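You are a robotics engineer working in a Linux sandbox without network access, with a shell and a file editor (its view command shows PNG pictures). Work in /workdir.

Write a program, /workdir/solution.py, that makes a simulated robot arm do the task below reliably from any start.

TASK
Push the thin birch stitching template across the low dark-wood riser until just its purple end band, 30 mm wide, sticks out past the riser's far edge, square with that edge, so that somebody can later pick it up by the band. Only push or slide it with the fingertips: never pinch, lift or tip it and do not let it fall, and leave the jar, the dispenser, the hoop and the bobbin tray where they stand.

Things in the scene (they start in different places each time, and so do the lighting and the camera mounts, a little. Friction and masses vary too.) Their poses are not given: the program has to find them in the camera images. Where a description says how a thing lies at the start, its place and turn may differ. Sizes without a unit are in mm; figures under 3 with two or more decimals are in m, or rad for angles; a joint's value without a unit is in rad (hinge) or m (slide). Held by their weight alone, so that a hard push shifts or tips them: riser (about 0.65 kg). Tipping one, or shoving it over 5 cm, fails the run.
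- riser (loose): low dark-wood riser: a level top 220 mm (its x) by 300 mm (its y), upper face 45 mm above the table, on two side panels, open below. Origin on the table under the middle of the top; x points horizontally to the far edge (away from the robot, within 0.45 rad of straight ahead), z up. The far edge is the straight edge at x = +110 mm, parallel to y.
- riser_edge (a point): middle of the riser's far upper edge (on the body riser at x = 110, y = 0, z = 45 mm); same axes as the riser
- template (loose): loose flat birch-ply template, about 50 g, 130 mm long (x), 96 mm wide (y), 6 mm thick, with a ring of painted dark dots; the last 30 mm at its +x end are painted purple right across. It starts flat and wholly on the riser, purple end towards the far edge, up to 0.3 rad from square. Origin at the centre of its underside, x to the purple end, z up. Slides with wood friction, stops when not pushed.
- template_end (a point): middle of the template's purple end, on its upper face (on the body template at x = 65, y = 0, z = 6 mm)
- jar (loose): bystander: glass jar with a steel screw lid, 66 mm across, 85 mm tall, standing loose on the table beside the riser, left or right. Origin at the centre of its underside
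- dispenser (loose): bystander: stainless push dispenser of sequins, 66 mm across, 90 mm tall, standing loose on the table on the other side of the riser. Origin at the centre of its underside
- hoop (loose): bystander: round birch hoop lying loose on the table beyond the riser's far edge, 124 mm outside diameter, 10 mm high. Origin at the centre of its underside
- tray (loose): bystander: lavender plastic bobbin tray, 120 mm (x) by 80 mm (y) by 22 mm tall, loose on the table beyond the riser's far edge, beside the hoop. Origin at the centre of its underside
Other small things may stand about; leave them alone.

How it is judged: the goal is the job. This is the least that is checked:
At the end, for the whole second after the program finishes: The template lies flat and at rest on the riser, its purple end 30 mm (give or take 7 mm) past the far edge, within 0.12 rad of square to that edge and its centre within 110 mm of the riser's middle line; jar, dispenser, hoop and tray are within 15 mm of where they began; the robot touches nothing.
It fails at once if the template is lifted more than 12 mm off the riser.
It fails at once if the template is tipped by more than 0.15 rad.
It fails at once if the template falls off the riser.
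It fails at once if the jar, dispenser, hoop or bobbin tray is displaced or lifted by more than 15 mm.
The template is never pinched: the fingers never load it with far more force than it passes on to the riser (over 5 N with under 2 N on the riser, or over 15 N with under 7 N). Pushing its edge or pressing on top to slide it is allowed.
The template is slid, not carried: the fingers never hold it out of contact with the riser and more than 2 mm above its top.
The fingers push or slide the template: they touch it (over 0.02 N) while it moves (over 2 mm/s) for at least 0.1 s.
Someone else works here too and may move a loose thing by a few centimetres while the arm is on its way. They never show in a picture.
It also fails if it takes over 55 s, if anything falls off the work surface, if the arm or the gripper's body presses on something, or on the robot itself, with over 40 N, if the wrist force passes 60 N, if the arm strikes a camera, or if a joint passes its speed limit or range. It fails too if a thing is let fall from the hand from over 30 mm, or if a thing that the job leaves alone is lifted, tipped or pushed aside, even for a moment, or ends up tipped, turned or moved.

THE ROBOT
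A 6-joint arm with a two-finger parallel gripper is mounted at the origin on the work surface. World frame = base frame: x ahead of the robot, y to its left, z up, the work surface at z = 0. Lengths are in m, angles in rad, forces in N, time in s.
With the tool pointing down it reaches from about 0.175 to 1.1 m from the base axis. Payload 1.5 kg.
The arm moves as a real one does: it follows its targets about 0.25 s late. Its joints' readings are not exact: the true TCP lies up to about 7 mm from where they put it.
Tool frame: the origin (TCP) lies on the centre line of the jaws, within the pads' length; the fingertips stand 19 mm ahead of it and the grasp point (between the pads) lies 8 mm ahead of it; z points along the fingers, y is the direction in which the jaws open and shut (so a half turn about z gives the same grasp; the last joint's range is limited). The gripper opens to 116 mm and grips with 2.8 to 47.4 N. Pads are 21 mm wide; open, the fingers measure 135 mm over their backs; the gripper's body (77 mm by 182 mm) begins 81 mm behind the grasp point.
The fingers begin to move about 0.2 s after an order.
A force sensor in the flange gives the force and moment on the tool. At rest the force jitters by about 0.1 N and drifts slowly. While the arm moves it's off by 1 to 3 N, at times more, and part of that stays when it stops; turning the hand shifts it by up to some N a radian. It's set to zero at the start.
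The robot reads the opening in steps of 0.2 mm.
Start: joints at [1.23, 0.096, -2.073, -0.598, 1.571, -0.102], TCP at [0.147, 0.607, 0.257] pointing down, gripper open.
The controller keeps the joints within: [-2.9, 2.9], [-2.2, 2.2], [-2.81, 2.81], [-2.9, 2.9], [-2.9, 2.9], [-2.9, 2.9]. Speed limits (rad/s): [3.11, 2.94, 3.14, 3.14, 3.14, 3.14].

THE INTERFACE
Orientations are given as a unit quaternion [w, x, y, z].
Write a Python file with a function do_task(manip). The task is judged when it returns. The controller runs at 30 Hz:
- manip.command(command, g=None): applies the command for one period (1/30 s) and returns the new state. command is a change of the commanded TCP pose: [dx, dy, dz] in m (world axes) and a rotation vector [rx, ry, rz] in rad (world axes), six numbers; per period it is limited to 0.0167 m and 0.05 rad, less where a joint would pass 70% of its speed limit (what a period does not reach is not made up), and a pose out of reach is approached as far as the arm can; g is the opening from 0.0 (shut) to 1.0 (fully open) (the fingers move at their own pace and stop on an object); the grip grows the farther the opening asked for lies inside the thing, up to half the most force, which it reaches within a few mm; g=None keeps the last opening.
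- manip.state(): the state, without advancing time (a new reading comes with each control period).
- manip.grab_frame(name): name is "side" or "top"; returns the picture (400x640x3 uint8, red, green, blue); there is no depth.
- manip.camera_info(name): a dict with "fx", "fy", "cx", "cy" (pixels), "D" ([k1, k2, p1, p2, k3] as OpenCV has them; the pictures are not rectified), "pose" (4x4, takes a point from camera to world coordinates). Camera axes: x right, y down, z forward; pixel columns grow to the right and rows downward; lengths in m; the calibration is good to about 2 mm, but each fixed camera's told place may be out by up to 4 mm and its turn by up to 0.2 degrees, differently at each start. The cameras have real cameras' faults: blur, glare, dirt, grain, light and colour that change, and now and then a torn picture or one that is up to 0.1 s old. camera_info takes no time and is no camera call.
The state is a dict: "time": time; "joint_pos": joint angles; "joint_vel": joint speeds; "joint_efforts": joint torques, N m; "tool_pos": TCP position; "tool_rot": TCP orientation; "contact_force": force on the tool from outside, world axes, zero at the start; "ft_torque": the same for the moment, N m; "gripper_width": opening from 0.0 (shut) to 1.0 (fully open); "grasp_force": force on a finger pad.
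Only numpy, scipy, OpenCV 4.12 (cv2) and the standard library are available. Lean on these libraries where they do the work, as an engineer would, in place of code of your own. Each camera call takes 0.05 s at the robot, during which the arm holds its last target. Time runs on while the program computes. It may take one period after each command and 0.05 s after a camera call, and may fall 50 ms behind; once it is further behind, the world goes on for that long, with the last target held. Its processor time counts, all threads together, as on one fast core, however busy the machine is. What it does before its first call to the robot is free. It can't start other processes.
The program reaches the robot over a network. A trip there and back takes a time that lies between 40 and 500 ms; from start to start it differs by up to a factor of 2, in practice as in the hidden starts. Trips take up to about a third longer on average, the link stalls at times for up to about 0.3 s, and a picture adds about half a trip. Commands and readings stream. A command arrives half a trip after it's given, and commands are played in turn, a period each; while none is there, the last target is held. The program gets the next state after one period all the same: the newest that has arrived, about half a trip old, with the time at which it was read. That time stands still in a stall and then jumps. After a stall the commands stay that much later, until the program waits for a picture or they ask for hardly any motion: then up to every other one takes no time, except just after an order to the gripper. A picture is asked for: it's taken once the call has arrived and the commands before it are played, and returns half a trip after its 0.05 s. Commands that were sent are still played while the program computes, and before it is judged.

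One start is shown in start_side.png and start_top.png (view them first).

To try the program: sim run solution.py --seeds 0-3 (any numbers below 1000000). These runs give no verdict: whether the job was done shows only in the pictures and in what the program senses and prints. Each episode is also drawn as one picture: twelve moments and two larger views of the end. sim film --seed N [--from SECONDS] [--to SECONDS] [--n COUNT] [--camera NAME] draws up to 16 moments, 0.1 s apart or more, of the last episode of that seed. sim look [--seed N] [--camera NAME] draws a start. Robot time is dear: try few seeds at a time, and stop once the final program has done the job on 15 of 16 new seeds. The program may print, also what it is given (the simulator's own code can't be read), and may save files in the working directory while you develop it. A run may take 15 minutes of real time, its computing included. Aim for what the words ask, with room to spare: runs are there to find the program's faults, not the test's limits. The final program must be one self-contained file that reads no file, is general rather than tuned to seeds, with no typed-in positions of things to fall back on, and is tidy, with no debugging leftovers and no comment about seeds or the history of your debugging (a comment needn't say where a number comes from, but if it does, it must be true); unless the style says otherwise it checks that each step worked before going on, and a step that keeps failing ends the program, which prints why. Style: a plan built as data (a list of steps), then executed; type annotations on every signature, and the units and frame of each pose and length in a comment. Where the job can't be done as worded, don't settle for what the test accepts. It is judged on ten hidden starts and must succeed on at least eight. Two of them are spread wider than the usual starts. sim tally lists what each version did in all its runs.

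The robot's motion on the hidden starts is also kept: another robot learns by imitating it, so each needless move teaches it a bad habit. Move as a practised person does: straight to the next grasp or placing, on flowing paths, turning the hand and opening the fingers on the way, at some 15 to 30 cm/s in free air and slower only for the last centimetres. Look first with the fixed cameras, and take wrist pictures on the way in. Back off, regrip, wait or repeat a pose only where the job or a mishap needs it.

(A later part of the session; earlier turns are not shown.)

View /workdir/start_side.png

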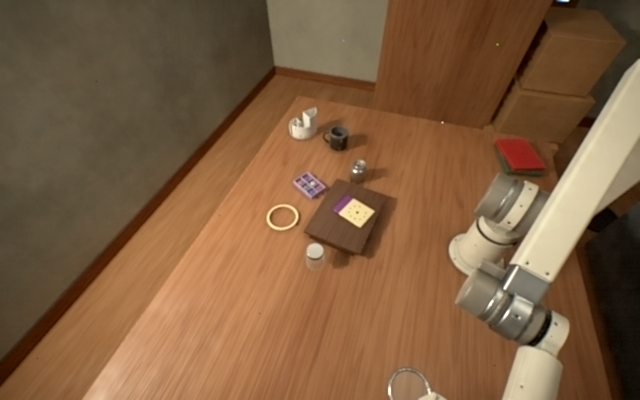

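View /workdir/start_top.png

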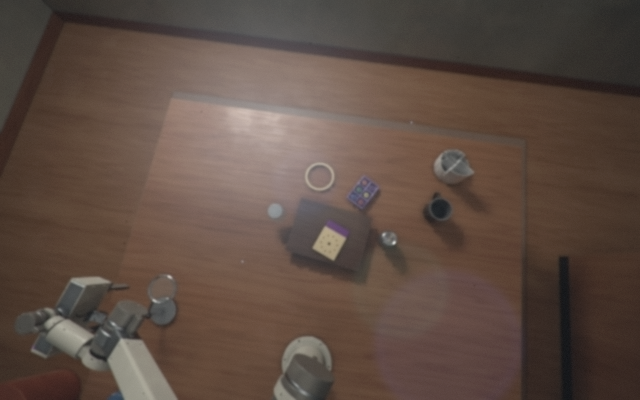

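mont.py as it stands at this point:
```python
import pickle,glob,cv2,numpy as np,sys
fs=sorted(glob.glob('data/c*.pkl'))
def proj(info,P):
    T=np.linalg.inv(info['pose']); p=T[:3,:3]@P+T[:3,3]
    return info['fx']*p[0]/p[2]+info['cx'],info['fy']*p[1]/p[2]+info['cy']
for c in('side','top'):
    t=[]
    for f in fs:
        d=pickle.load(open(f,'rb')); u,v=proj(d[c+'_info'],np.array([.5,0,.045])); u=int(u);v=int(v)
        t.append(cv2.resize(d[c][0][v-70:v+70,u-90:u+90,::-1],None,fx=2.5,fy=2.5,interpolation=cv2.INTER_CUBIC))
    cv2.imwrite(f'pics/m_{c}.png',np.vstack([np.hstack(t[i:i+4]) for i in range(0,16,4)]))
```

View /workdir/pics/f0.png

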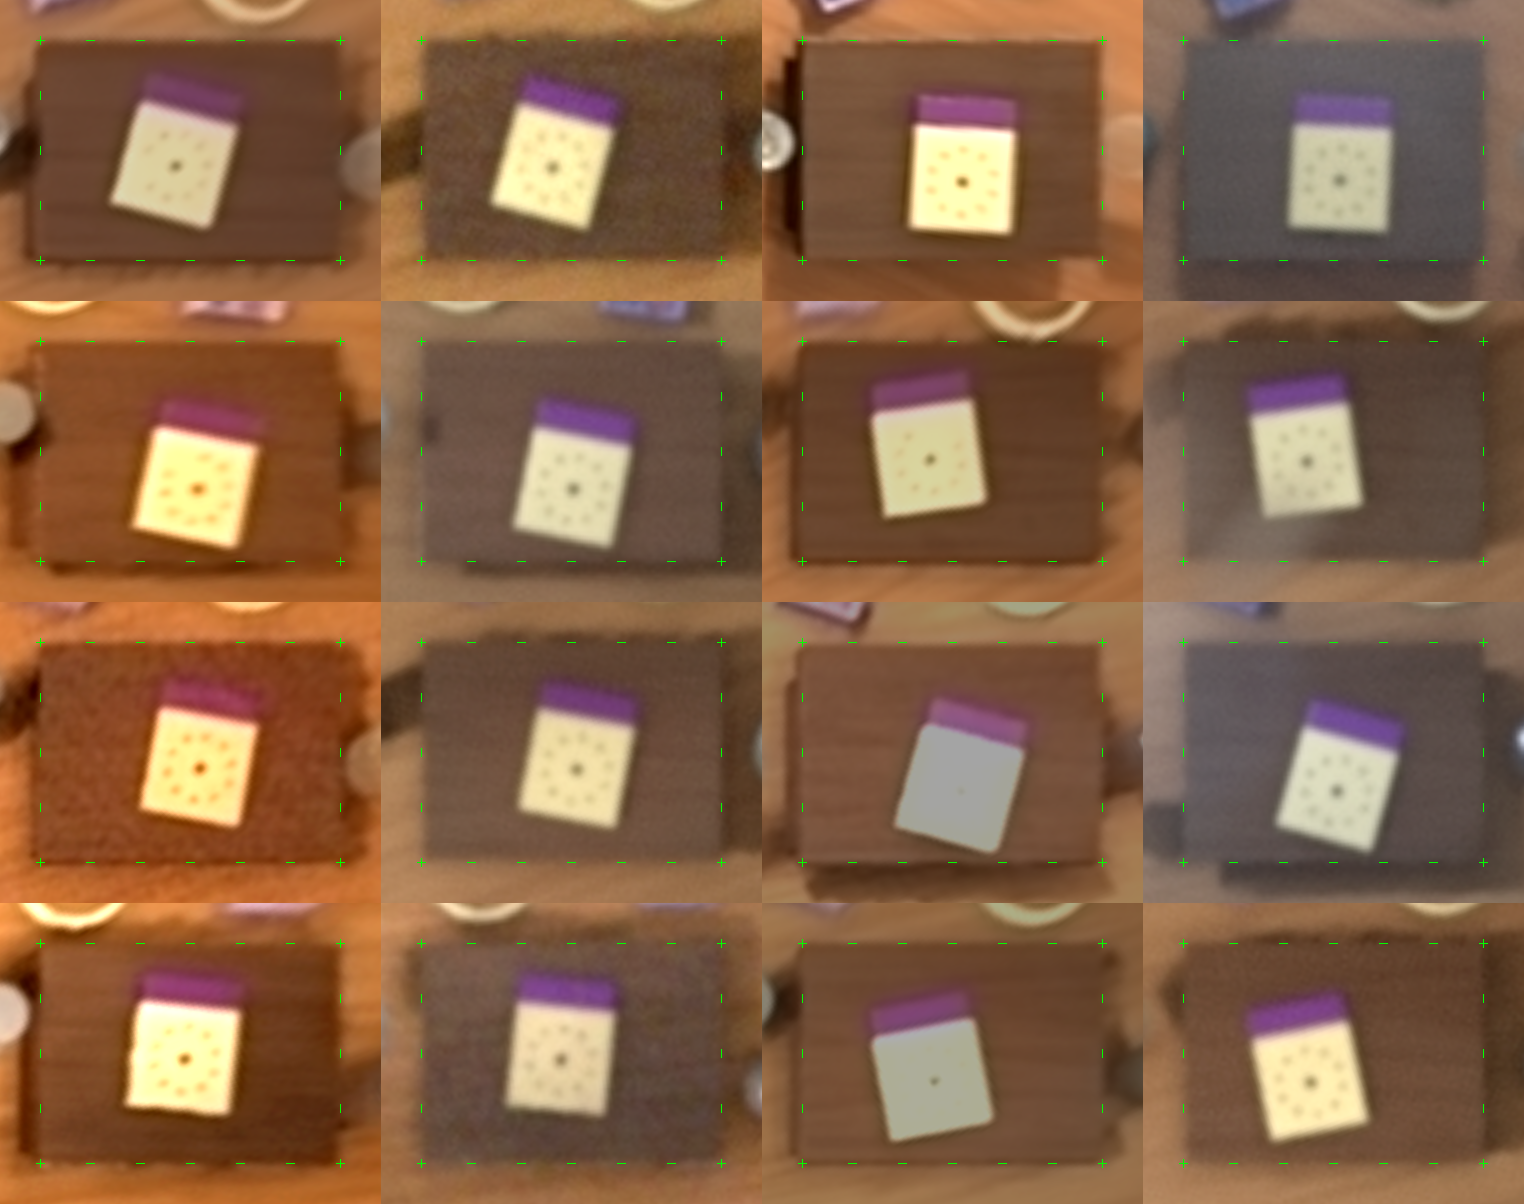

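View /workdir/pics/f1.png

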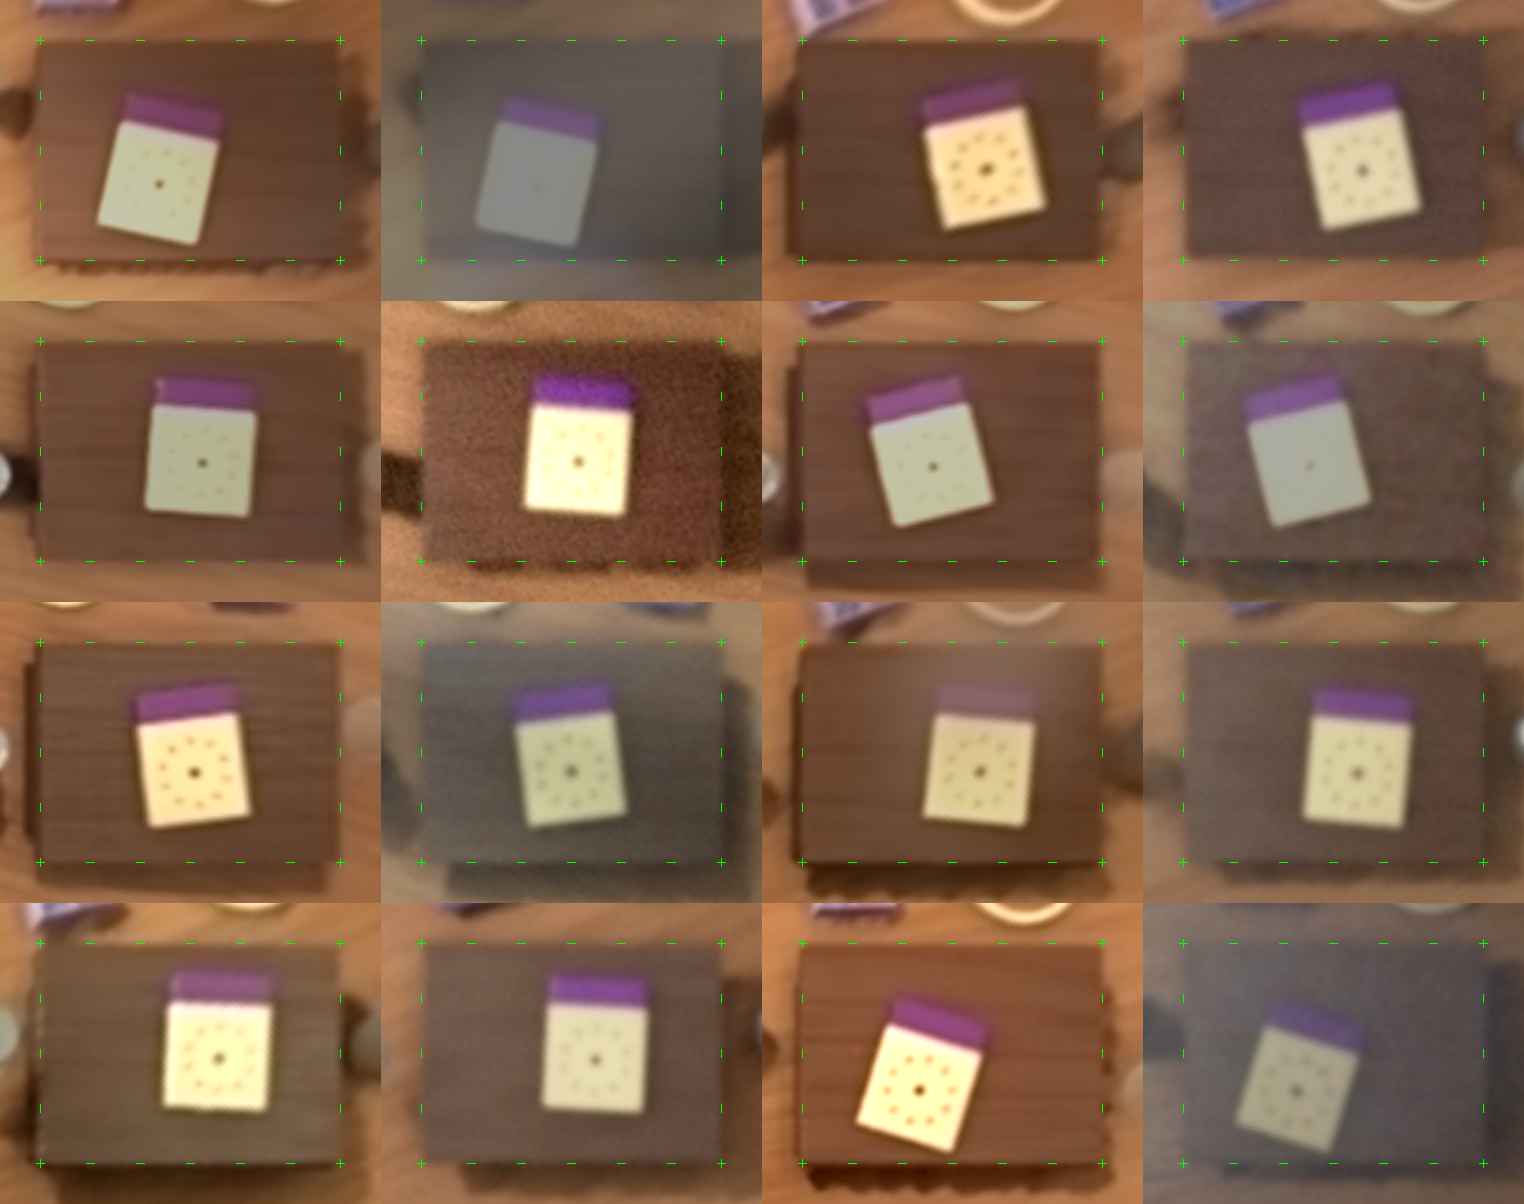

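```bash
cd /workdir; cat vis.py > exp.py; cat >> exp.py <<'E'
import pickle
from scipy.spatial.transform import Rotation as Ro
def do_task(manip):
    log=[];pics=[]
    st=manip.state(); info={c:manip.camera_info(c) for c in('side','top')}
    def look():
        f={c:manip.grab_frame(c) for c in info}; pics.append((f,manip.state())); return [View(f[c],info[c]) for c in info]
    V=look();T=[]
    for v in V:
        s,p=spot_template(v,np.array([.6,0]),[.42,.55],np.arange(-1,1.01,.125)); T.append(fit_template(v,p)[0])
    tp=np.mean(T,0); sh=[t[:2]-tp[:2] for t in T]
    r=fit_riser(V,sh,spot_riser(V,sh,tp,tp[2]+np.arange(-.45,.451,.03))[1])[0]
    q=st['tool_rot']; cur=np.r_[st['tool_pos'],2*np.arctan2(q[2],q[1])]
    def step(p,g=None):
        nonlocal cur
        d=p-cur; s=manip.command(np.r_[d[:3],0,0,d[3]],g); cur=p.copy(); log.append((cur,s)); return s
    def go(p,T,g=None):
        a=cur.copy(); n=int(T*30)
        for i in range(1,n+1):
            u=i/n; step(a+(p-a)*(3*u*u-2*u**3),g)
    b=place(tp,np.array([-.065-.0105-.012,0]))
    go(np.r_[b,.2,tp[2]],3,.55); go(np.r_[b,.064+.02,tp[2]],.9); look()
    f0=None
    for i in range(150):
        s=step(cur-[0,0,.015/30,0])
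        if i==12: f0=s['contact_force'][2]
        if f0 is not None and s['contact_force'][2]-f0>3: break
    z=s['tool_pos'][2]; print('touch',z,cur)
    go(np.r_[b,z+.0025,tp[2]],.1); go(cur,.7); look()
    rel=relative(r,tp); e=place(r,np.array([.075-.065-.0105-.015,rel[1]+.03*rel[2]]))
    go(np.r_[e,cur[2],r[2]],1.6); look(); go(cur,.4)
    go(np.r_[place(np.r_[e,r[2]],np.array([.015,0])),cur[2:]],.6); look()
    go(np.r_[place(np.r_[e,r[2]],np.array([-.03,0])),cur[2]+.05,cur[3]],.7); look()
    pickle.dump(dict(log=log,pics=pics,info=info,r=r,tp=tp,sh=sh),open(f'/workdir/data/e{int(tp[0]*1e4)}.pkl','wb'))
    print(r,tp,rel)
E
sim run exp.py --seeds 4-5; ls data pics
```

```text
seed 4: ran (15.55 s, 0.11 s of it while the program computed)
  peaks (forces smoothed over 0.04 s; joint_speed as a share of its limit): {'wrist_N': 52.87, 'joint_speed': 0.22}
  printed:
    touch 0.06064436491943878 [ 0.49915174  0.07865243  0.053      -0.57367132]
    [ 0.57771456  0.038444   -0.38192738] [ 0.57264423  0.0311645  -0.57367132] [-0.00199186 -0.00864476 -0.19174395]
seed 5: ran (14.66 s, 0.11 s of it while the program computed)
  peaks (forces smoothed over 0.04 s; joint_speed as a share of its limit): {'wrist_N': 38.61, 'joint_speed': 0.24}
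  printed:
    touch 0.06077090059878787 [ 0.44810967  0.02757396  0.054      -0.46700003]
    [ 0.55009124 -0.00754128 -0.19508061] [ 0.52624043 -0.01181938 -0.46700003] [-0.02256913 -0.00882032 -0.27191942]
seed 4 drawn, picture: /workdir/pics/film_18_4.png
seed 5 drawn, picture: /workdir/pics/film_18_5.png
2 run
data:
c00_348588.pkl
c01_339075.pkl
c02_362902.pkl
c03_354996.pkl
c04_341213.pkl
c05_349806.pkl
c06_377564.pkl
c07_338673.pkl
c08_346977.pkl
c09_375652.pkl
c10_369397.pkl
c11_348025.pkl
c12_370373.pkl
c13_345246.pkl
c14_358458.pkl
c15_374011.pkl
e5262.pkl
e5726.pkl

pics:
f0.png
f1.png
film_18_4.png
film_18_5.png
look_1.png
look_2.png
m_side.png
m_top.png
r_0.png
r_1.png
```

View /workdir/pics/film_18_4.png

```bash
cd /workdir; cat > se.py <<'E'
import pickle,glob,cv2,numpy as np
np.set_printoptions(precision=2,suppress=True,linewidth=200)
from mont import proj
rows=[]
for f in sorted(glob.glob('data/e*.pkl')):
    d=pickle.load(open(f,'rb'))
    for c in('side','top'):
        u,v=map(int,proj(d['info'][c],np.r_[d['r'][:2],.07]))
        rows.append(np.hstack([cv2.resize(p[0][c][v-60:v+50,u-55:u+55,::-1],None,fx=3.4,fy=3.4,interpolation=cv2.INTER_CUBIC) for p in d['pics'][1:]]))
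    for i,(cur,s) in enumerate(d['log']):
        if i%6==0 or 150<i<200 and 'e57' in f: print(i,'%.3f'%s['time'],cur[:3]*1e3,s['tool_pos']*1e3,s['contact_force'],s['ft_torque'],'%.3f'%s['gripper_width'])
cv2.imwrite('pics/e.png',np.vstack(rows))
E
python3 se.py
```

View /workdir/pics/e.png

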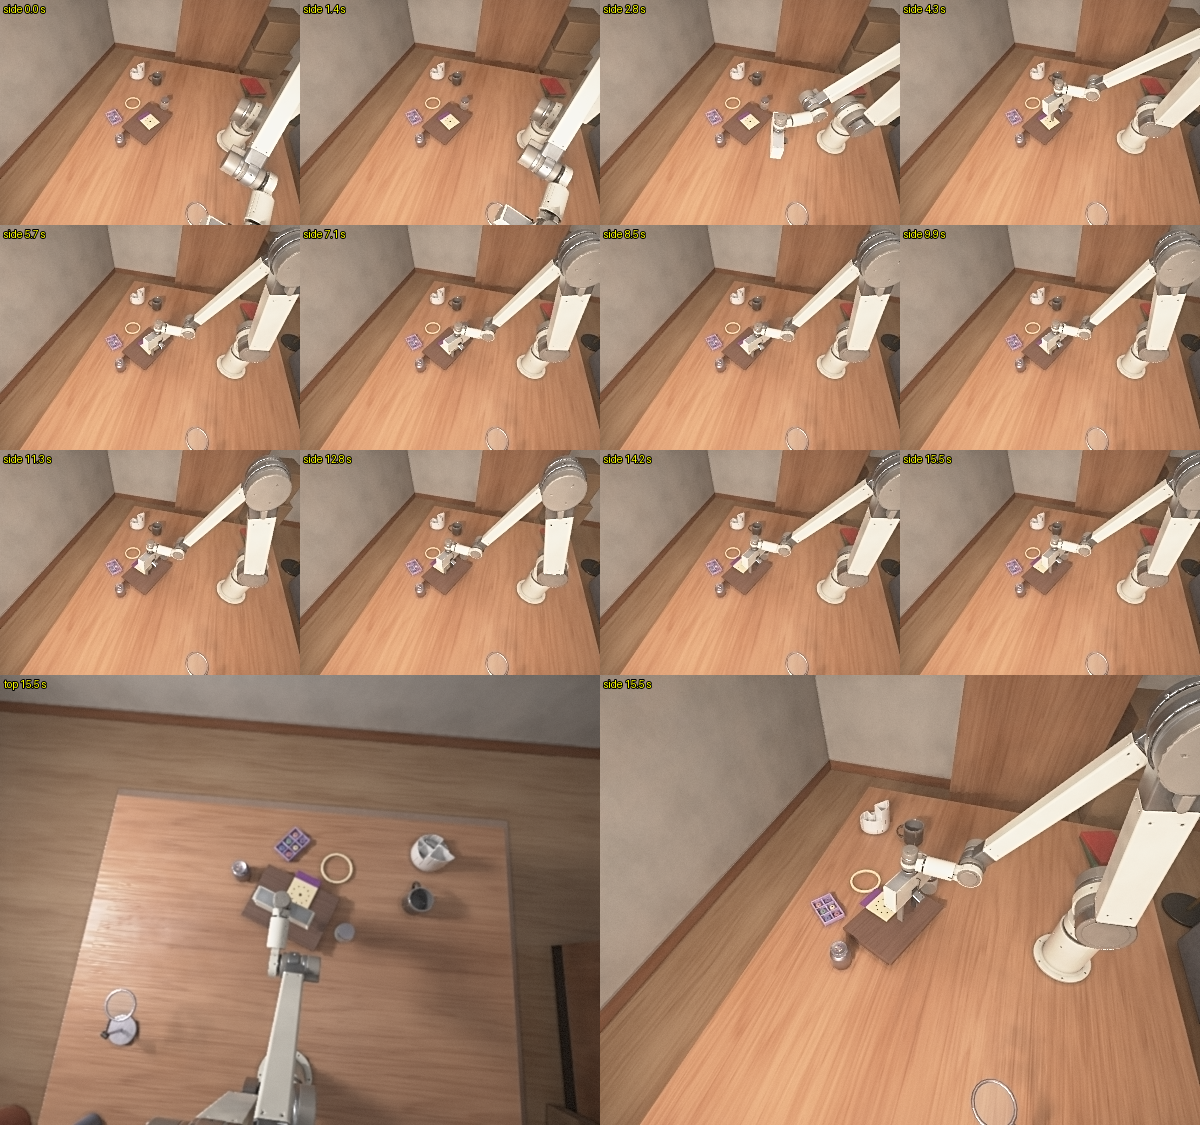

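```text
0 0.600 [147.21 606.77 256.67] [147.1  606.98 256.68] [ 0.   -0.08 -0.06] [ 0.   -0.   -0.01] 1.001
6 0.800 [152.28 597.01 255.71] [147.1  606.98 256.68] [-0.03 -0.03  0.09] [-0.   -0.01 -0.  ] 1.001
12 1.000 [164.13 574.21 253.48] [147.58 606.95 258.65] [-0.52  0.5   0.26] [0.   0.03 0.  ] 0.938
18 1.200 [181.69 540.42 250.17] [154.5  595.07 258.59] [-0.53  1.03  0.35] [ 0.03 -0.01 -0.01] 0.719
24 1.400 [203.88 497.7  245.99] [167.48 569.16 254.2 ] [ 0.7  -0.51 -0.01] [ 0.02 -0.02  0.01] 0.557
30 1.600 [229.64 448.11 241.14] [185.95 534.72 250.98] [ 1.09  1.3  -0.68] [ 0.03 -0.06  0.01] 0.550
36 1.792 [257.9  393.72 235.82] [207.56 493.89 247.18] [ 0.29 -1.37 -0.06] [ 0.01 -0.06 -0.03] 0.550
42 2.000 [287.58 336.58 230.23] [234.61 442.49 242.27] [2.07 0.32 0.93] [ 0.02 -0.1  -0.02] 0.550
48 2.200 [317.62 278.75 224.57] [263.25 388.74 237.31] [ 1.97  0.75 -0.19] [ 0.02 -0.15 -0.05] 0.550
54 2.400 [346.95 222.3  219.05] [293.44 332.65 232.28] [ 2.18 -1.78  0.42] [-0.01 -0.19 -0.04] 0.550
60 2.600 [374.49 169.28 213.86] [323.24 275.54 226.55] [ 4.46 -0.66  0.86] [-0.05 -0.22 -0.07] 0.550
66 2.800 [399.18 121.75 209.21] [350.71 219.38 219.87] [ 4.63 -1.07 -0.02] [-0.09 -0.24 -0.07] 0.550
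72 3.000 [419.95  81.78 205.3 ] [377.8  167.55 217.18] [ 4.86 -3.23  0.54] [-0.13 -0.28 -0.12] 0.550
78 3.200 [435.72  51.42 202.33] [398.29 120.53 209.67] [ 5.77 -2.99  1.53] [-0.16 -0.3  -0.14] 0.550
84 3.400 [445.43  32.74 200.51] [415.48  81.68 203.56] [ 4.49 -2.99 -0.29] [-0.19 -0.32 -0.15] 0.550
90 3.600 [448.11  27.57 199.53] [430.38  52.68 201.15] [ 4.12 -2.51 -0.34] [-0.2  -0.29 -0.18] 0.550
96 3.800 [448.11  27.57 180.65] [442.38  35.72 200.95] [ 5.25 -3.81 -0.09] [-0.25 -0.32 -0.18] 0.550
102 4.000 [448.11  27.57 145.22] [447.02  30.13 199.08] [ 5.01 -3.08 -0.  ] [-0.21 -0.29 -0.17] 0.550
108 4.200 [448.11  27.57 108.52] [453.68  28.41 189.6 ] [ 4.77 -3.53  1.25] [-0.21 -0.29 -0.16] 0.550
114 4.400 [448.11  27.57  85.82] [454.25  28.05 159.  ] [ 5.88 -3.29  0.86] [-0.2  -0.32 -0.18] 0.550
120 5.208 [448.11  27.57  82.  ] [449.3   27.99  86.43] [ 5.13 -3.23  0.74] [-0.2  -0.32 -0.19] 0.550
126 5.400 [448.11  27.57  79.  ] [448.83  27.97  85.22] [ 5.16 -3.29 -0.11] [-0.21 -0.32 -0.19] 0.550
132 5.608 [448.11  27.57  76.  ] [448.44  27.98  82.46] [ 5.22 -3.6  -0.32] [-0.24 -0.33 -0.19] 0.550
138 5.808 [448.11  27.57  73.  ] [448.27  27.99  79.42] [ 5.01 -3.85  0.7 ] [-0.25 -0.32 -0.19] 0.550
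144 6.008 [448.11  27.57  70.  ] [448.27  27.99  76.47] [ 5.29 -3.28  0.27] [-0.2  -0.32 -0.18] 0.550
150 6.208 [448.11  27.57  67.  ] [448.27  28.    73.5 ] [ 4.95 -3.49  0.14] [-0.2  -0.31 -0.18] 0.550
156 6.408 [448.11  27.57  64.  ] [448.27  27.99  70.51] [ 5.11 -3.35  0.28] [-0.19 -0.31 -0.16] 0.550
162 6.608 [448.11  27.57  61.  ] [448.27  27.99  67.51] [ 5.09 -3.38 -0.09] [-0.22 -0.31 -0.19] 0.550
168 6.808 [448.11  27.57  58.  ] [448.27  27.99  64.51] [ 5.11 -3.45  0.52] [-0.21 -0.33 -0.19] 0.550
174 7.008 [448.11  27.57  55.  ] [448.25  28.    61.5 ] [ 4.97 -3.16  0.16] [-0.2  -0.31 -0.18] 0.550
180 7.208 [448.11  27.57  63.27] [450.37  27.82  60.61] [-3.51 -2.54 28.66] [-0.19  1.34 -0.29] 0.550
186 7.408 [448.11  27.57  63.27] [451.56  27.71  60.62] [ 2.72 -2.9  20.43] [-0.34  0.08 -0.35] 0.550
192 7.608 [448.11  27.57  63.27] [448.68  27.96  60.91] [ 5.39 -3.66  0.23] [-0.23 -0.37 -0.17] 0.550
198 7.800 [448.11  27.57  63.27] [448.19  28.    62.59] [ 4.81 -3.22  0.09] [-0.21 -0.31 -0.17] 0.550
204 8.542 [449.75  26.61  63.27] [448.29  27.99  64.07] [ 4.9  -3.02 -0.29] [-0.23 -0.31 -0.18] 0.550
210 8.733 [457.47  22.11  63.27] [448.24  28.    64.04] [ 4.98 -3.28 -0.34] [-0.23 -0.31 -0.18] 0.550
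216 8.942 [469.75  14.93  63.27] [448.03  26.33  63.7 ] [ 4.57 -3.02  0.09] [-0.23 -0.29 -0.17] 0.550
222 9.142 [484.65   6.23  63.27] [458.36  21.38  64.54] [ 4.66 -3.1   0.57] [-0.2  -0.27 -0.18] 0.550
228 9.342 [500.19  -2.85  63.27] [471.79  14.14  64.14] [ 4.98 -1.98  0.48] [-0.14 -0.24 -0.18] 0.550
234 9.542 [514.43 -11.17  63.27] [486.44   5.66  63.99] [ 4.52 -3.03 -0.53] [-0.16 -0.26 -0.16] 0.550
240 9.742 [525.41 -17.58  63.27] [501.43  -3.13  63.96] [ 5.34 -2.99 -0.12] [-0.16 -0.28 -0.14] 0.550
246 9.933 [531.17 -20.95  63.27] [514.57 -10.75  64.02] [ 4.51 -2.2  -0.22] [-0.16 -0.29 -0.15] 0.550
252 10.675 [531.59 -21.19  63.27] [531.47 -20.58  64.07] [ 4.36 -2.14 -0.07] [-0.11 -0.27 -0.13] 0.550
258 10.875 [531.59 -21.19  63.27] [531.66 -20.69  64.07] [ 4.33 -1.88 -0.04] [-0.12 -0.24 -0.13] 0.550
264 11.075 [533.45 -21.56  63.27] [531.72 -20.74  64.07] [ 4.47 -1.95  0.18] [-0.12 -0.26 -0.14] 0.550
270 11.275 [540.17 -22.89  63.27] [531.95 -20.8   64.05] [ 4.88 -1.99  0.19] [-0.12 -0.26 -0.12] 0.550
276 11.475 [545.8  -24.    63.27] [535.12 -21.43  64.03] [ 3.81 -1.96  0.18] [-0.12 -0.25 -0.13] 0.550
282 12.200 [542.11 -23.27  68.02] [546.25 -23.63  64.07] [ 4.38 -2.3   0.01] [-0.15 -0.24 -0.13] 0.550
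288 12.400 [525.81 -20.05  86.49] [546.02 -23.6   63.85] [ 4.77 -2.49  0.31] [-0.16 -0.3  -0.14] 0.550
294 12.600 [508.48 -16.63 106.12] [542.02 -22.95  72.91] [ 5.49 -2.29 -0.18] [-0.17 -0.35 -0.15] 0.550
0 0.692 [147.23 606.79 256.66] [147.11 606.98 256.69] [-0.09 -0.06 -0.07] [-0.01 -0.01  0.01] 1.001
6 0.900 [153.16 597.89 255.71] [147.1  606.98 256.68] [ 0.05 -0.02 -0.02] [ 0.   -0.01 -0.01] 1.001
12 1.092 [167.02 577.1  253.48] [147.15 606.99 257.36] [ 0.03  0.28 -0.05] [0.01 0.04 0.  ] 0.976
18 1.292 [187.55 546.28 250.17] [153.6  600.28 259.69] [0.16 1.28 0.01] [ 0.03  0.02 -0.  ] 0.766
24 1.492 [213.51 507.33 245.99] [167.14 578.15 254.9 ] [ 0.21  0.95 -1.66] [ 0.04  0.02 -0.  ] 0.567
30 1.692 [243.63 462.12 241.14] [187.45 548.42 251.62] [-1.29  0.91  0.07] [0.05 0.03 0.01] 0.550
36 1.892 [276.68 412.52 235.82] [212.87 510.85 247.68] [ 0.45  2.18 -0.01] [ 0.06  0.02 -0.01] 0.550
42 2.092 [311.4  360.42 230.23] [241.87 467.69 243.12] [-1.    2.3   0.61] [ 0.08  0.02 -0.  ] 0.550
48 2.292 [346.54 307.69 224.57] [273.76 420.21 238.03] [-0.86  4.14 -0.02] [ 0.11  0.03 -0.02] 0.550
54 2.492 [380.84 256.21 219.05] [307.85 369.27 232.48] [-0.69  3.38  0.19] [ 0.13  0.01 -0.02] 0.550
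60 2.692 [413.05 207.87 213.86] [342.5  317.25 226.78] [-0.03  5.04  0.43] [ 0.15  0.   -0.05] 0.550
66 2.892 [441.93 164.53 209.21] [376.38 266.07 221.54] [0.17 6.62 0.7 ] [ 0.15 -0.01 -0.05] 0.550
72 3.092 [466.21 128.08 205.3 ] [408.32 217.62 218.75] [ 0.36  5.87 -0.84] [ 0.18 -0.04 -0.05] 0.550
78 3.292 [484.66 100.4  202.33] [432.35 172.48 209.17] [1.85 6.85 0.21] [ 0.19 -0.02 -0.08] 0.550
84 3.492 [496.01  83.36 200.51] [456.59 135.32 205.25] [ 1.84  7.44 -0.24] [ 0.19 -0.08 -0.07] 0.550
90 3.692 [499.15  78.65 199.53] [475.62 106.47 202.34] [ 1.8   6.73 -0.11] [ 0.19 -0.06 -0.08] 0.550
96 3.892 [499.15  78.65 180.65] [491.26  88.66 201.6 ] [ 2.56  7.03 -0.4 ] [ 0.19 -0.11 -0.09] 0.550
102 3.967 [499.15  78.65 145.22] [494.55  84.93 201.22] [ 2.63  6.76 -0.24] [ 0.2  -0.1  -0.08] 0.550
108 4.292 [499.15  78.65 108.52] [502.43  80.14 190.23] [ 3.12  6.91 -0.6 ] [ 0.21 -0.11 -0.07] 0.550
114 4.492 [499.15  78.65  85.82] [502.01  79.58 178.75] [2.83 7.4  0.28] [ 0.2  -0.1  -0.07] 0.550
120 5.542 [499.15  78.65  82.  ] [499.72  79.12  85.8 ] [2.95 7.16 0.21] [ 0.21 -0.08 -0.07] 0.550
126 5.733 [499.15  78.65  79.  ] [499.52  79.09  85.07] [3.04 7.13 0.28] [ 0.22 -0.09 -0.07] 0.550
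132 5.942 [499.15  78.65  76.  ] [499.41  79.08  82.94] [2.7  7.38 0.42] [ 0.2  -0.07 -0.07] 0.550
138 6.133 [499.15  78.65  73.  ] [499.29  79.08  80.12] [2.93 7.57 0.05] [ 0.2  -0.09 -0.09] 0.550
144 6.333 [499.15  78.65  70.  ] [499.29  79.08  77.2 ] [2.47 7.01 0.53] [ 0.19 -0.08 -0.08] 0.550
150 6.533 [499.15  78.65  67.  ] [499.3   79.08  74.24] [2.93 7.01 0.36] [ 0.21 -0.09 -0.07] 0.550
151 6.567 [499.15  78.65  66.5 ] [499.31  79.07  73.75] [2.77 7.4  0.56] [ 0.2  -0.08 -0.08] 0.550
152 6.600 [499.15  78.65  66.  ] [499.3   79.08  73.25] [2.89 7.38 0.61] [ 0.2  -0.09 -0.08] 0.550
153 6.633 [499.15  78.65  65.5 ] [499.31  79.07  72.75] [2.78 6.8  0.52] [ 0.2  -0.1  -0.07] 0.550
154 6.667 [499.15  78.65  65.  ] [499.31  79.08  72.25] [3.01 6.95 0.4 ] [ 0.2  -0.09 -0.07] 0.550
155 6.700 [499.15  78.65  64.5 ] [499.31  79.08  71.75] [3.05 6.83 0.27] [ 0.21 -0.1  -0.08] 0.550
156 6.733 [499.15  78.65  64.  ] [499.31  79.08  71.26] [3.1  7.46 0.26] [ 0.19 -0.08 -0.07] 0.550
157 6.767 [499.15  78.65  63.5 ] [499.31  79.07  70.76] [3.1  7.1  0.31] [ 0.21 -0.1  -0.08] 0.550
158 6.800 [499.15  78.65  63.  ] [499.31  79.08  70.26] [2.93 7.44 0.38] [ 0.2  -0.1  -0.07] 0.550
159 6.833 [499.15  78.65  62.5 ] [499.31  79.08  69.76] [3.14 7.26 0.25] [ 0.21 -0.09 -0.09] 0.550
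160 6.867 [499.15  78.65  62.  ] [499.31  79.08  69.26] [3.09 7.02 0.28] [ 0.19 -0.1  -0.07] 0.550
161 6.900 [499.15  78.65  61.5 ] [499.31  79.08  68.76] [3.44 7.31 0.31] [ 0.2  -0.1  -0.08] 0.550
162 6.933 [499.15  78.65  61.  ] [499.31  79.08  68.26] [3.46 7.48 0.41] [ 0.19 -0.1  -0.08] 0.550
163 6.975 [499.15  78.65  60.5 ] [499.31  79.08  67.64] [3.3  6.74 0.31] [ 0.2  -0.1  -0.09] 0.550
164 7.000 [499.15  78.65  60.  ] [499.31  79.08  67.26] [3.11 6.87 0.16] [ 0.2  -0.1  -0.08] 0.550
165 7.033 [499.15  78.65  59.5 ] [499.31  79.08  66.76] [2.76 7.06 0.34] [ 0.2  -0.08 -0.07] 0.550
166 7.067 [499.15  78.65  59.  ] [499.31  79.08  66.26] [2.64 6.94 0.5 ] [ 0.19 -0.09 -0.07] 0.550
167 7.100 [499.15  78.65  58.5 ] [499.31  79.08  65.76] [2.8  6.87 0.49] [ 0.2  -0.1  -0.08] 0.550
168 7.142 [499.15  78.65  58.  ] [499.31  79.07  65.14] [3.17 7.16 0.22] [ 0.2  -0.09 -0.08] 0.550
169 7.167 [499.15  78.65  57.5 ] [499.31  79.08  64.76] [2.9  7.03 0.28] [ 0.21 -0.09 -0.07] 0.550
170 7.200 [499.15  78.65  57.  ] [499.31  79.08  64.26] [3.07 7.05 0.37] [ 0.21 -0.09 -0.09] 0.550
171 7.233 [499.15  78.65  56.5 ] [499.31  79.08  63.76] [3.11 7.2  0.37] [ 0.21 -0.09 -0.08] 0.550
172 7.267 [499.15  78.65  56.  ] [499.31  79.08  63.26] [2.93 7.32 0.56] [ 0.19 -0.1  -0.08] 0.550
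173 7.300 [499.15  78.65  55.5 ] [499.31  79.08  62.76] [3.59 7.16 0.56] [ 0.2  -0.1  -0.09] 0.550
174 7.333 [499.15  78.65  55.  ] [499.3   79.07  62.26] [3.48 7.35 0.54] [ 0.21 -0.11 -0.08] 0.550
175 7.367 [499.15  78.65  54.5 ] [499.3   79.08  61.75] [3.29 7.37 0.38] [ 0.21 -0.1  -0.07] 0.550
176 7.400 [499.15  78.65  54.  ] [499.29  79.08  61.25] [3.17 7.31 0.46] [ 0.21 -0.1  -0.08] 0.550
177 7.433 [499.15  78.65  53.5 ] [499.29  79.07  60.75] [2.45 7.68 1.77] [ 0.18  0.02 -0.08] 0.550
178 7.467 [499.15  78.65  53.  ] [499.68  79.04  60.64] [-3.41  7.94 18.82] [-0.27  1.73 -0.29] 0.550
179 7.500 [499.15  78.65  55.63] [500.18  79.04  60.68] [-4.42  7.29 19.94] [-0.38  1.83 -0.3 ] 0.550
180 7.533 [499.15  78.65  60.51] [500.59  79.04  60.67] [-5.65  7.52 25.5 ] [-0.52  2.23 -0.35] 0.550
181 7.567 [499.15  78.65  63.14] [501.    79.03  60.67] [-6.51  7.67 30.27] [-0.63  2.54 -0.39] 0.550
182 7.600 [499.15  78.65  63.14] [501.4   79.    60.67] [-7.53  8.17 34.3 ] [-0.66  2.85 -0.43] 0.550
183 7.633 [499.15  78.65  63.14] [501.8   78.96  60.66] [-9.24  8.35 39.06] [-0.77  3.22 -0.47] 0.550
184 7.675 [499.15  78.65  63.14] [502.3   78.9   60.65] [-10.39   8.76  45.28] [-0.9   3.61 -0.5 ] 0.550
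185 7.700 [499.15  78.65  63.14] [502.6   78.87  60.64] [-11.15   8.78  48.81] [-0.97  3.88 -0.55] 0.550
186 7.733 [499.15  78.65  63.14] [502.96  78.82  60.63] [-12.08   8.82  52.45] [-1.06  4.08 -0.57] 0.550
187 7.775 [499.15  78.65  63.14] [503.11  78.81  60.65] [-11.42   8.52  49.93] [-1.05  3.83 -0.53] 0.550
188 7.800 [499.15  78.65  63.14] [503.11  78.81  60.65] [-11.52   8.95  51.13] [-1.05  3.94 -0.56] 0.550
189 7.833 [499.15  78.65  63.14] [503.1   78.81  60.69] [-8.18  8.05 42.69] [-0.95  3.09 -0.44] 0.550
190 7.867 [499.15  78.65  63.14] [503.04  78.82  60.84] [ 2.08  6.63 23.18] [-0.62  0.59 -0.1 ] 0.550
191 7.900 [499.15  78.65  63.14] [502.78  78.84  60.93] [ 8.8   7.15 13.14] [-0.32 -1.02  0.1 ] 0.550
192 7.933 [499.15  78.65  63.14] [502.27  78.86  60.93] [ 7.38  7.81 10.26] [-0.11 -0.87  0.06] 0.550
193 7.967 [499.15  78.65  63.14] [501.68  78.85  60.9 ] [6.72 7.63 7.65] [-0.02 -0.71  0.03] 0.550
194 8.000 [499.15  78.65  63.14] [501.12  78.85  60.89] [5.64 7.82 4.62] [ 0.07 -0.62  0.01] 0.550
195 8.033 [499.15  78.65  63.14] [500.64  78.84  60.88] [5.31 7.7  2.37] [ 0.14 -0.53 -0.01] 0.550
196 8.075 [499.15  78.65  63.14] [500.11  78.84  60.84] [4.16 7.26 0.88] [ 0.19 -0.32 -0.04] 0.550
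197 8.108 [499.15  78.65  63.14] [499.67  78.83  60.81] [3.48 7.34 0.44] [ 0.21 -0.21 -0.07] 0.550
198 8.133 [499.15  78.65  63.14] [499.36  78.82  60.81] [ 3.08  7.28 -0.5 ] [ 0.2  -0.1  -0.08] 0.550
199 8.167 [499.15  78.65  63.14] [499.09  78.84  60.95] [ 3.06  6.95 -0.34] [ 0.22 -0.1  -0.09] 0.550
204 8.992 [499.45  78.41  63.14] [499.34  79.07  63.94] [ 2.89  7.36 -0.3 ] [ 0.21 -0.09 -0.08] 0.550
210 9.183 [503.51  75.11  63.14] [499.32  79.08  63.94] [ 2.91  7.29 -0.32] [ 0.19 -0.1  -0.08] 0.550
216 9.383 [511.24  68.83  63.14] [499.25  78.53  63.83] [ 2.78  7.37 -0.03] [ 0.22 -0.09 -0.08] 0.550
222 9.583 [521.27  60.68  63.14] [500.15  75.23  63.78] [2.64 7.14 0.38] [ 0.21 -0.07 -0.08] 0.550
228 9.783 [532.23  51.78  63.14] [510.33  69.45  64.65] [2.42 7.13 0.58] [ 0.22 -0.05 -0.09] 0.550
234 9.983 [542.72  43.25  63.14] [520.37  61.74  63.97] [2.33 6.23 0.55] [ 0.2  -0.06 -0.07] 0.550
240 10.183 [551.37  36.22  63.14] [530.81  53.44  63.89] [1.87 7.75 0.24] [ 0.23 -0.06 -0.1 ] 0.550
246 10.383 [556.81  31.8   63.14] [541.1   45.17  63.91] [ 2.04  7.37 -0.37] [ 0.21 -0.05 -0.08] 0.550
252 11.233 [557.97  30.86  63.14] [557.92  31.47  63.95] [1.71 7.27 0.11] [ 0.22 -0.03 -0.07] 0.550
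258 11.442 [557.97  30.86  63.14] [558.06  31.36  63.95] [1.46 7.45 0.12] [ 0.22 -0.03 -0.07] 0.550
264 11.633 [558.44  30.67  63.14] [558.1   31.31  63.94] [1.41 7.43 0.04] [ 0.23 -0.04 -0.07] 0.550
270 11.833 [563.77  28.53  63.14] [558.12  31.3   63.94] [1.71 7.26 0.07] [ 0.24 -0.03 -0.08] 0.550
276 12.033 [570.13  25.98  63.14] [559.02  30.9   63.89] [1.65 7.06 0.21] [ 0.23 -0.01 -0.09] 0.550
282 12.883 [570.82  25.7   64.42] [571.84  25.78  63.95] [1.68 7.24 0.09] [ 0.23 -0.02 -0.07] 0.550
288 13.083 [558.32  30.72  79.38] [571.96  25.74  63.95] [1.51 7.36 0.05] [ 0.2  -0.03 -0.06] 0.550
294 13.283 [540.95  37.69 100.18] [571.38  25.77  64.94] [ 2.2   7.75 -0.31] [ 0.21 -0.08 -0.07] 0.550
300 13.483 [530.4   41.93 112.82] [561.61  27.73  79.76] [ 1.99  6.77 -0.26] [ 0.18 -0.09 -0.06] 0.550
```

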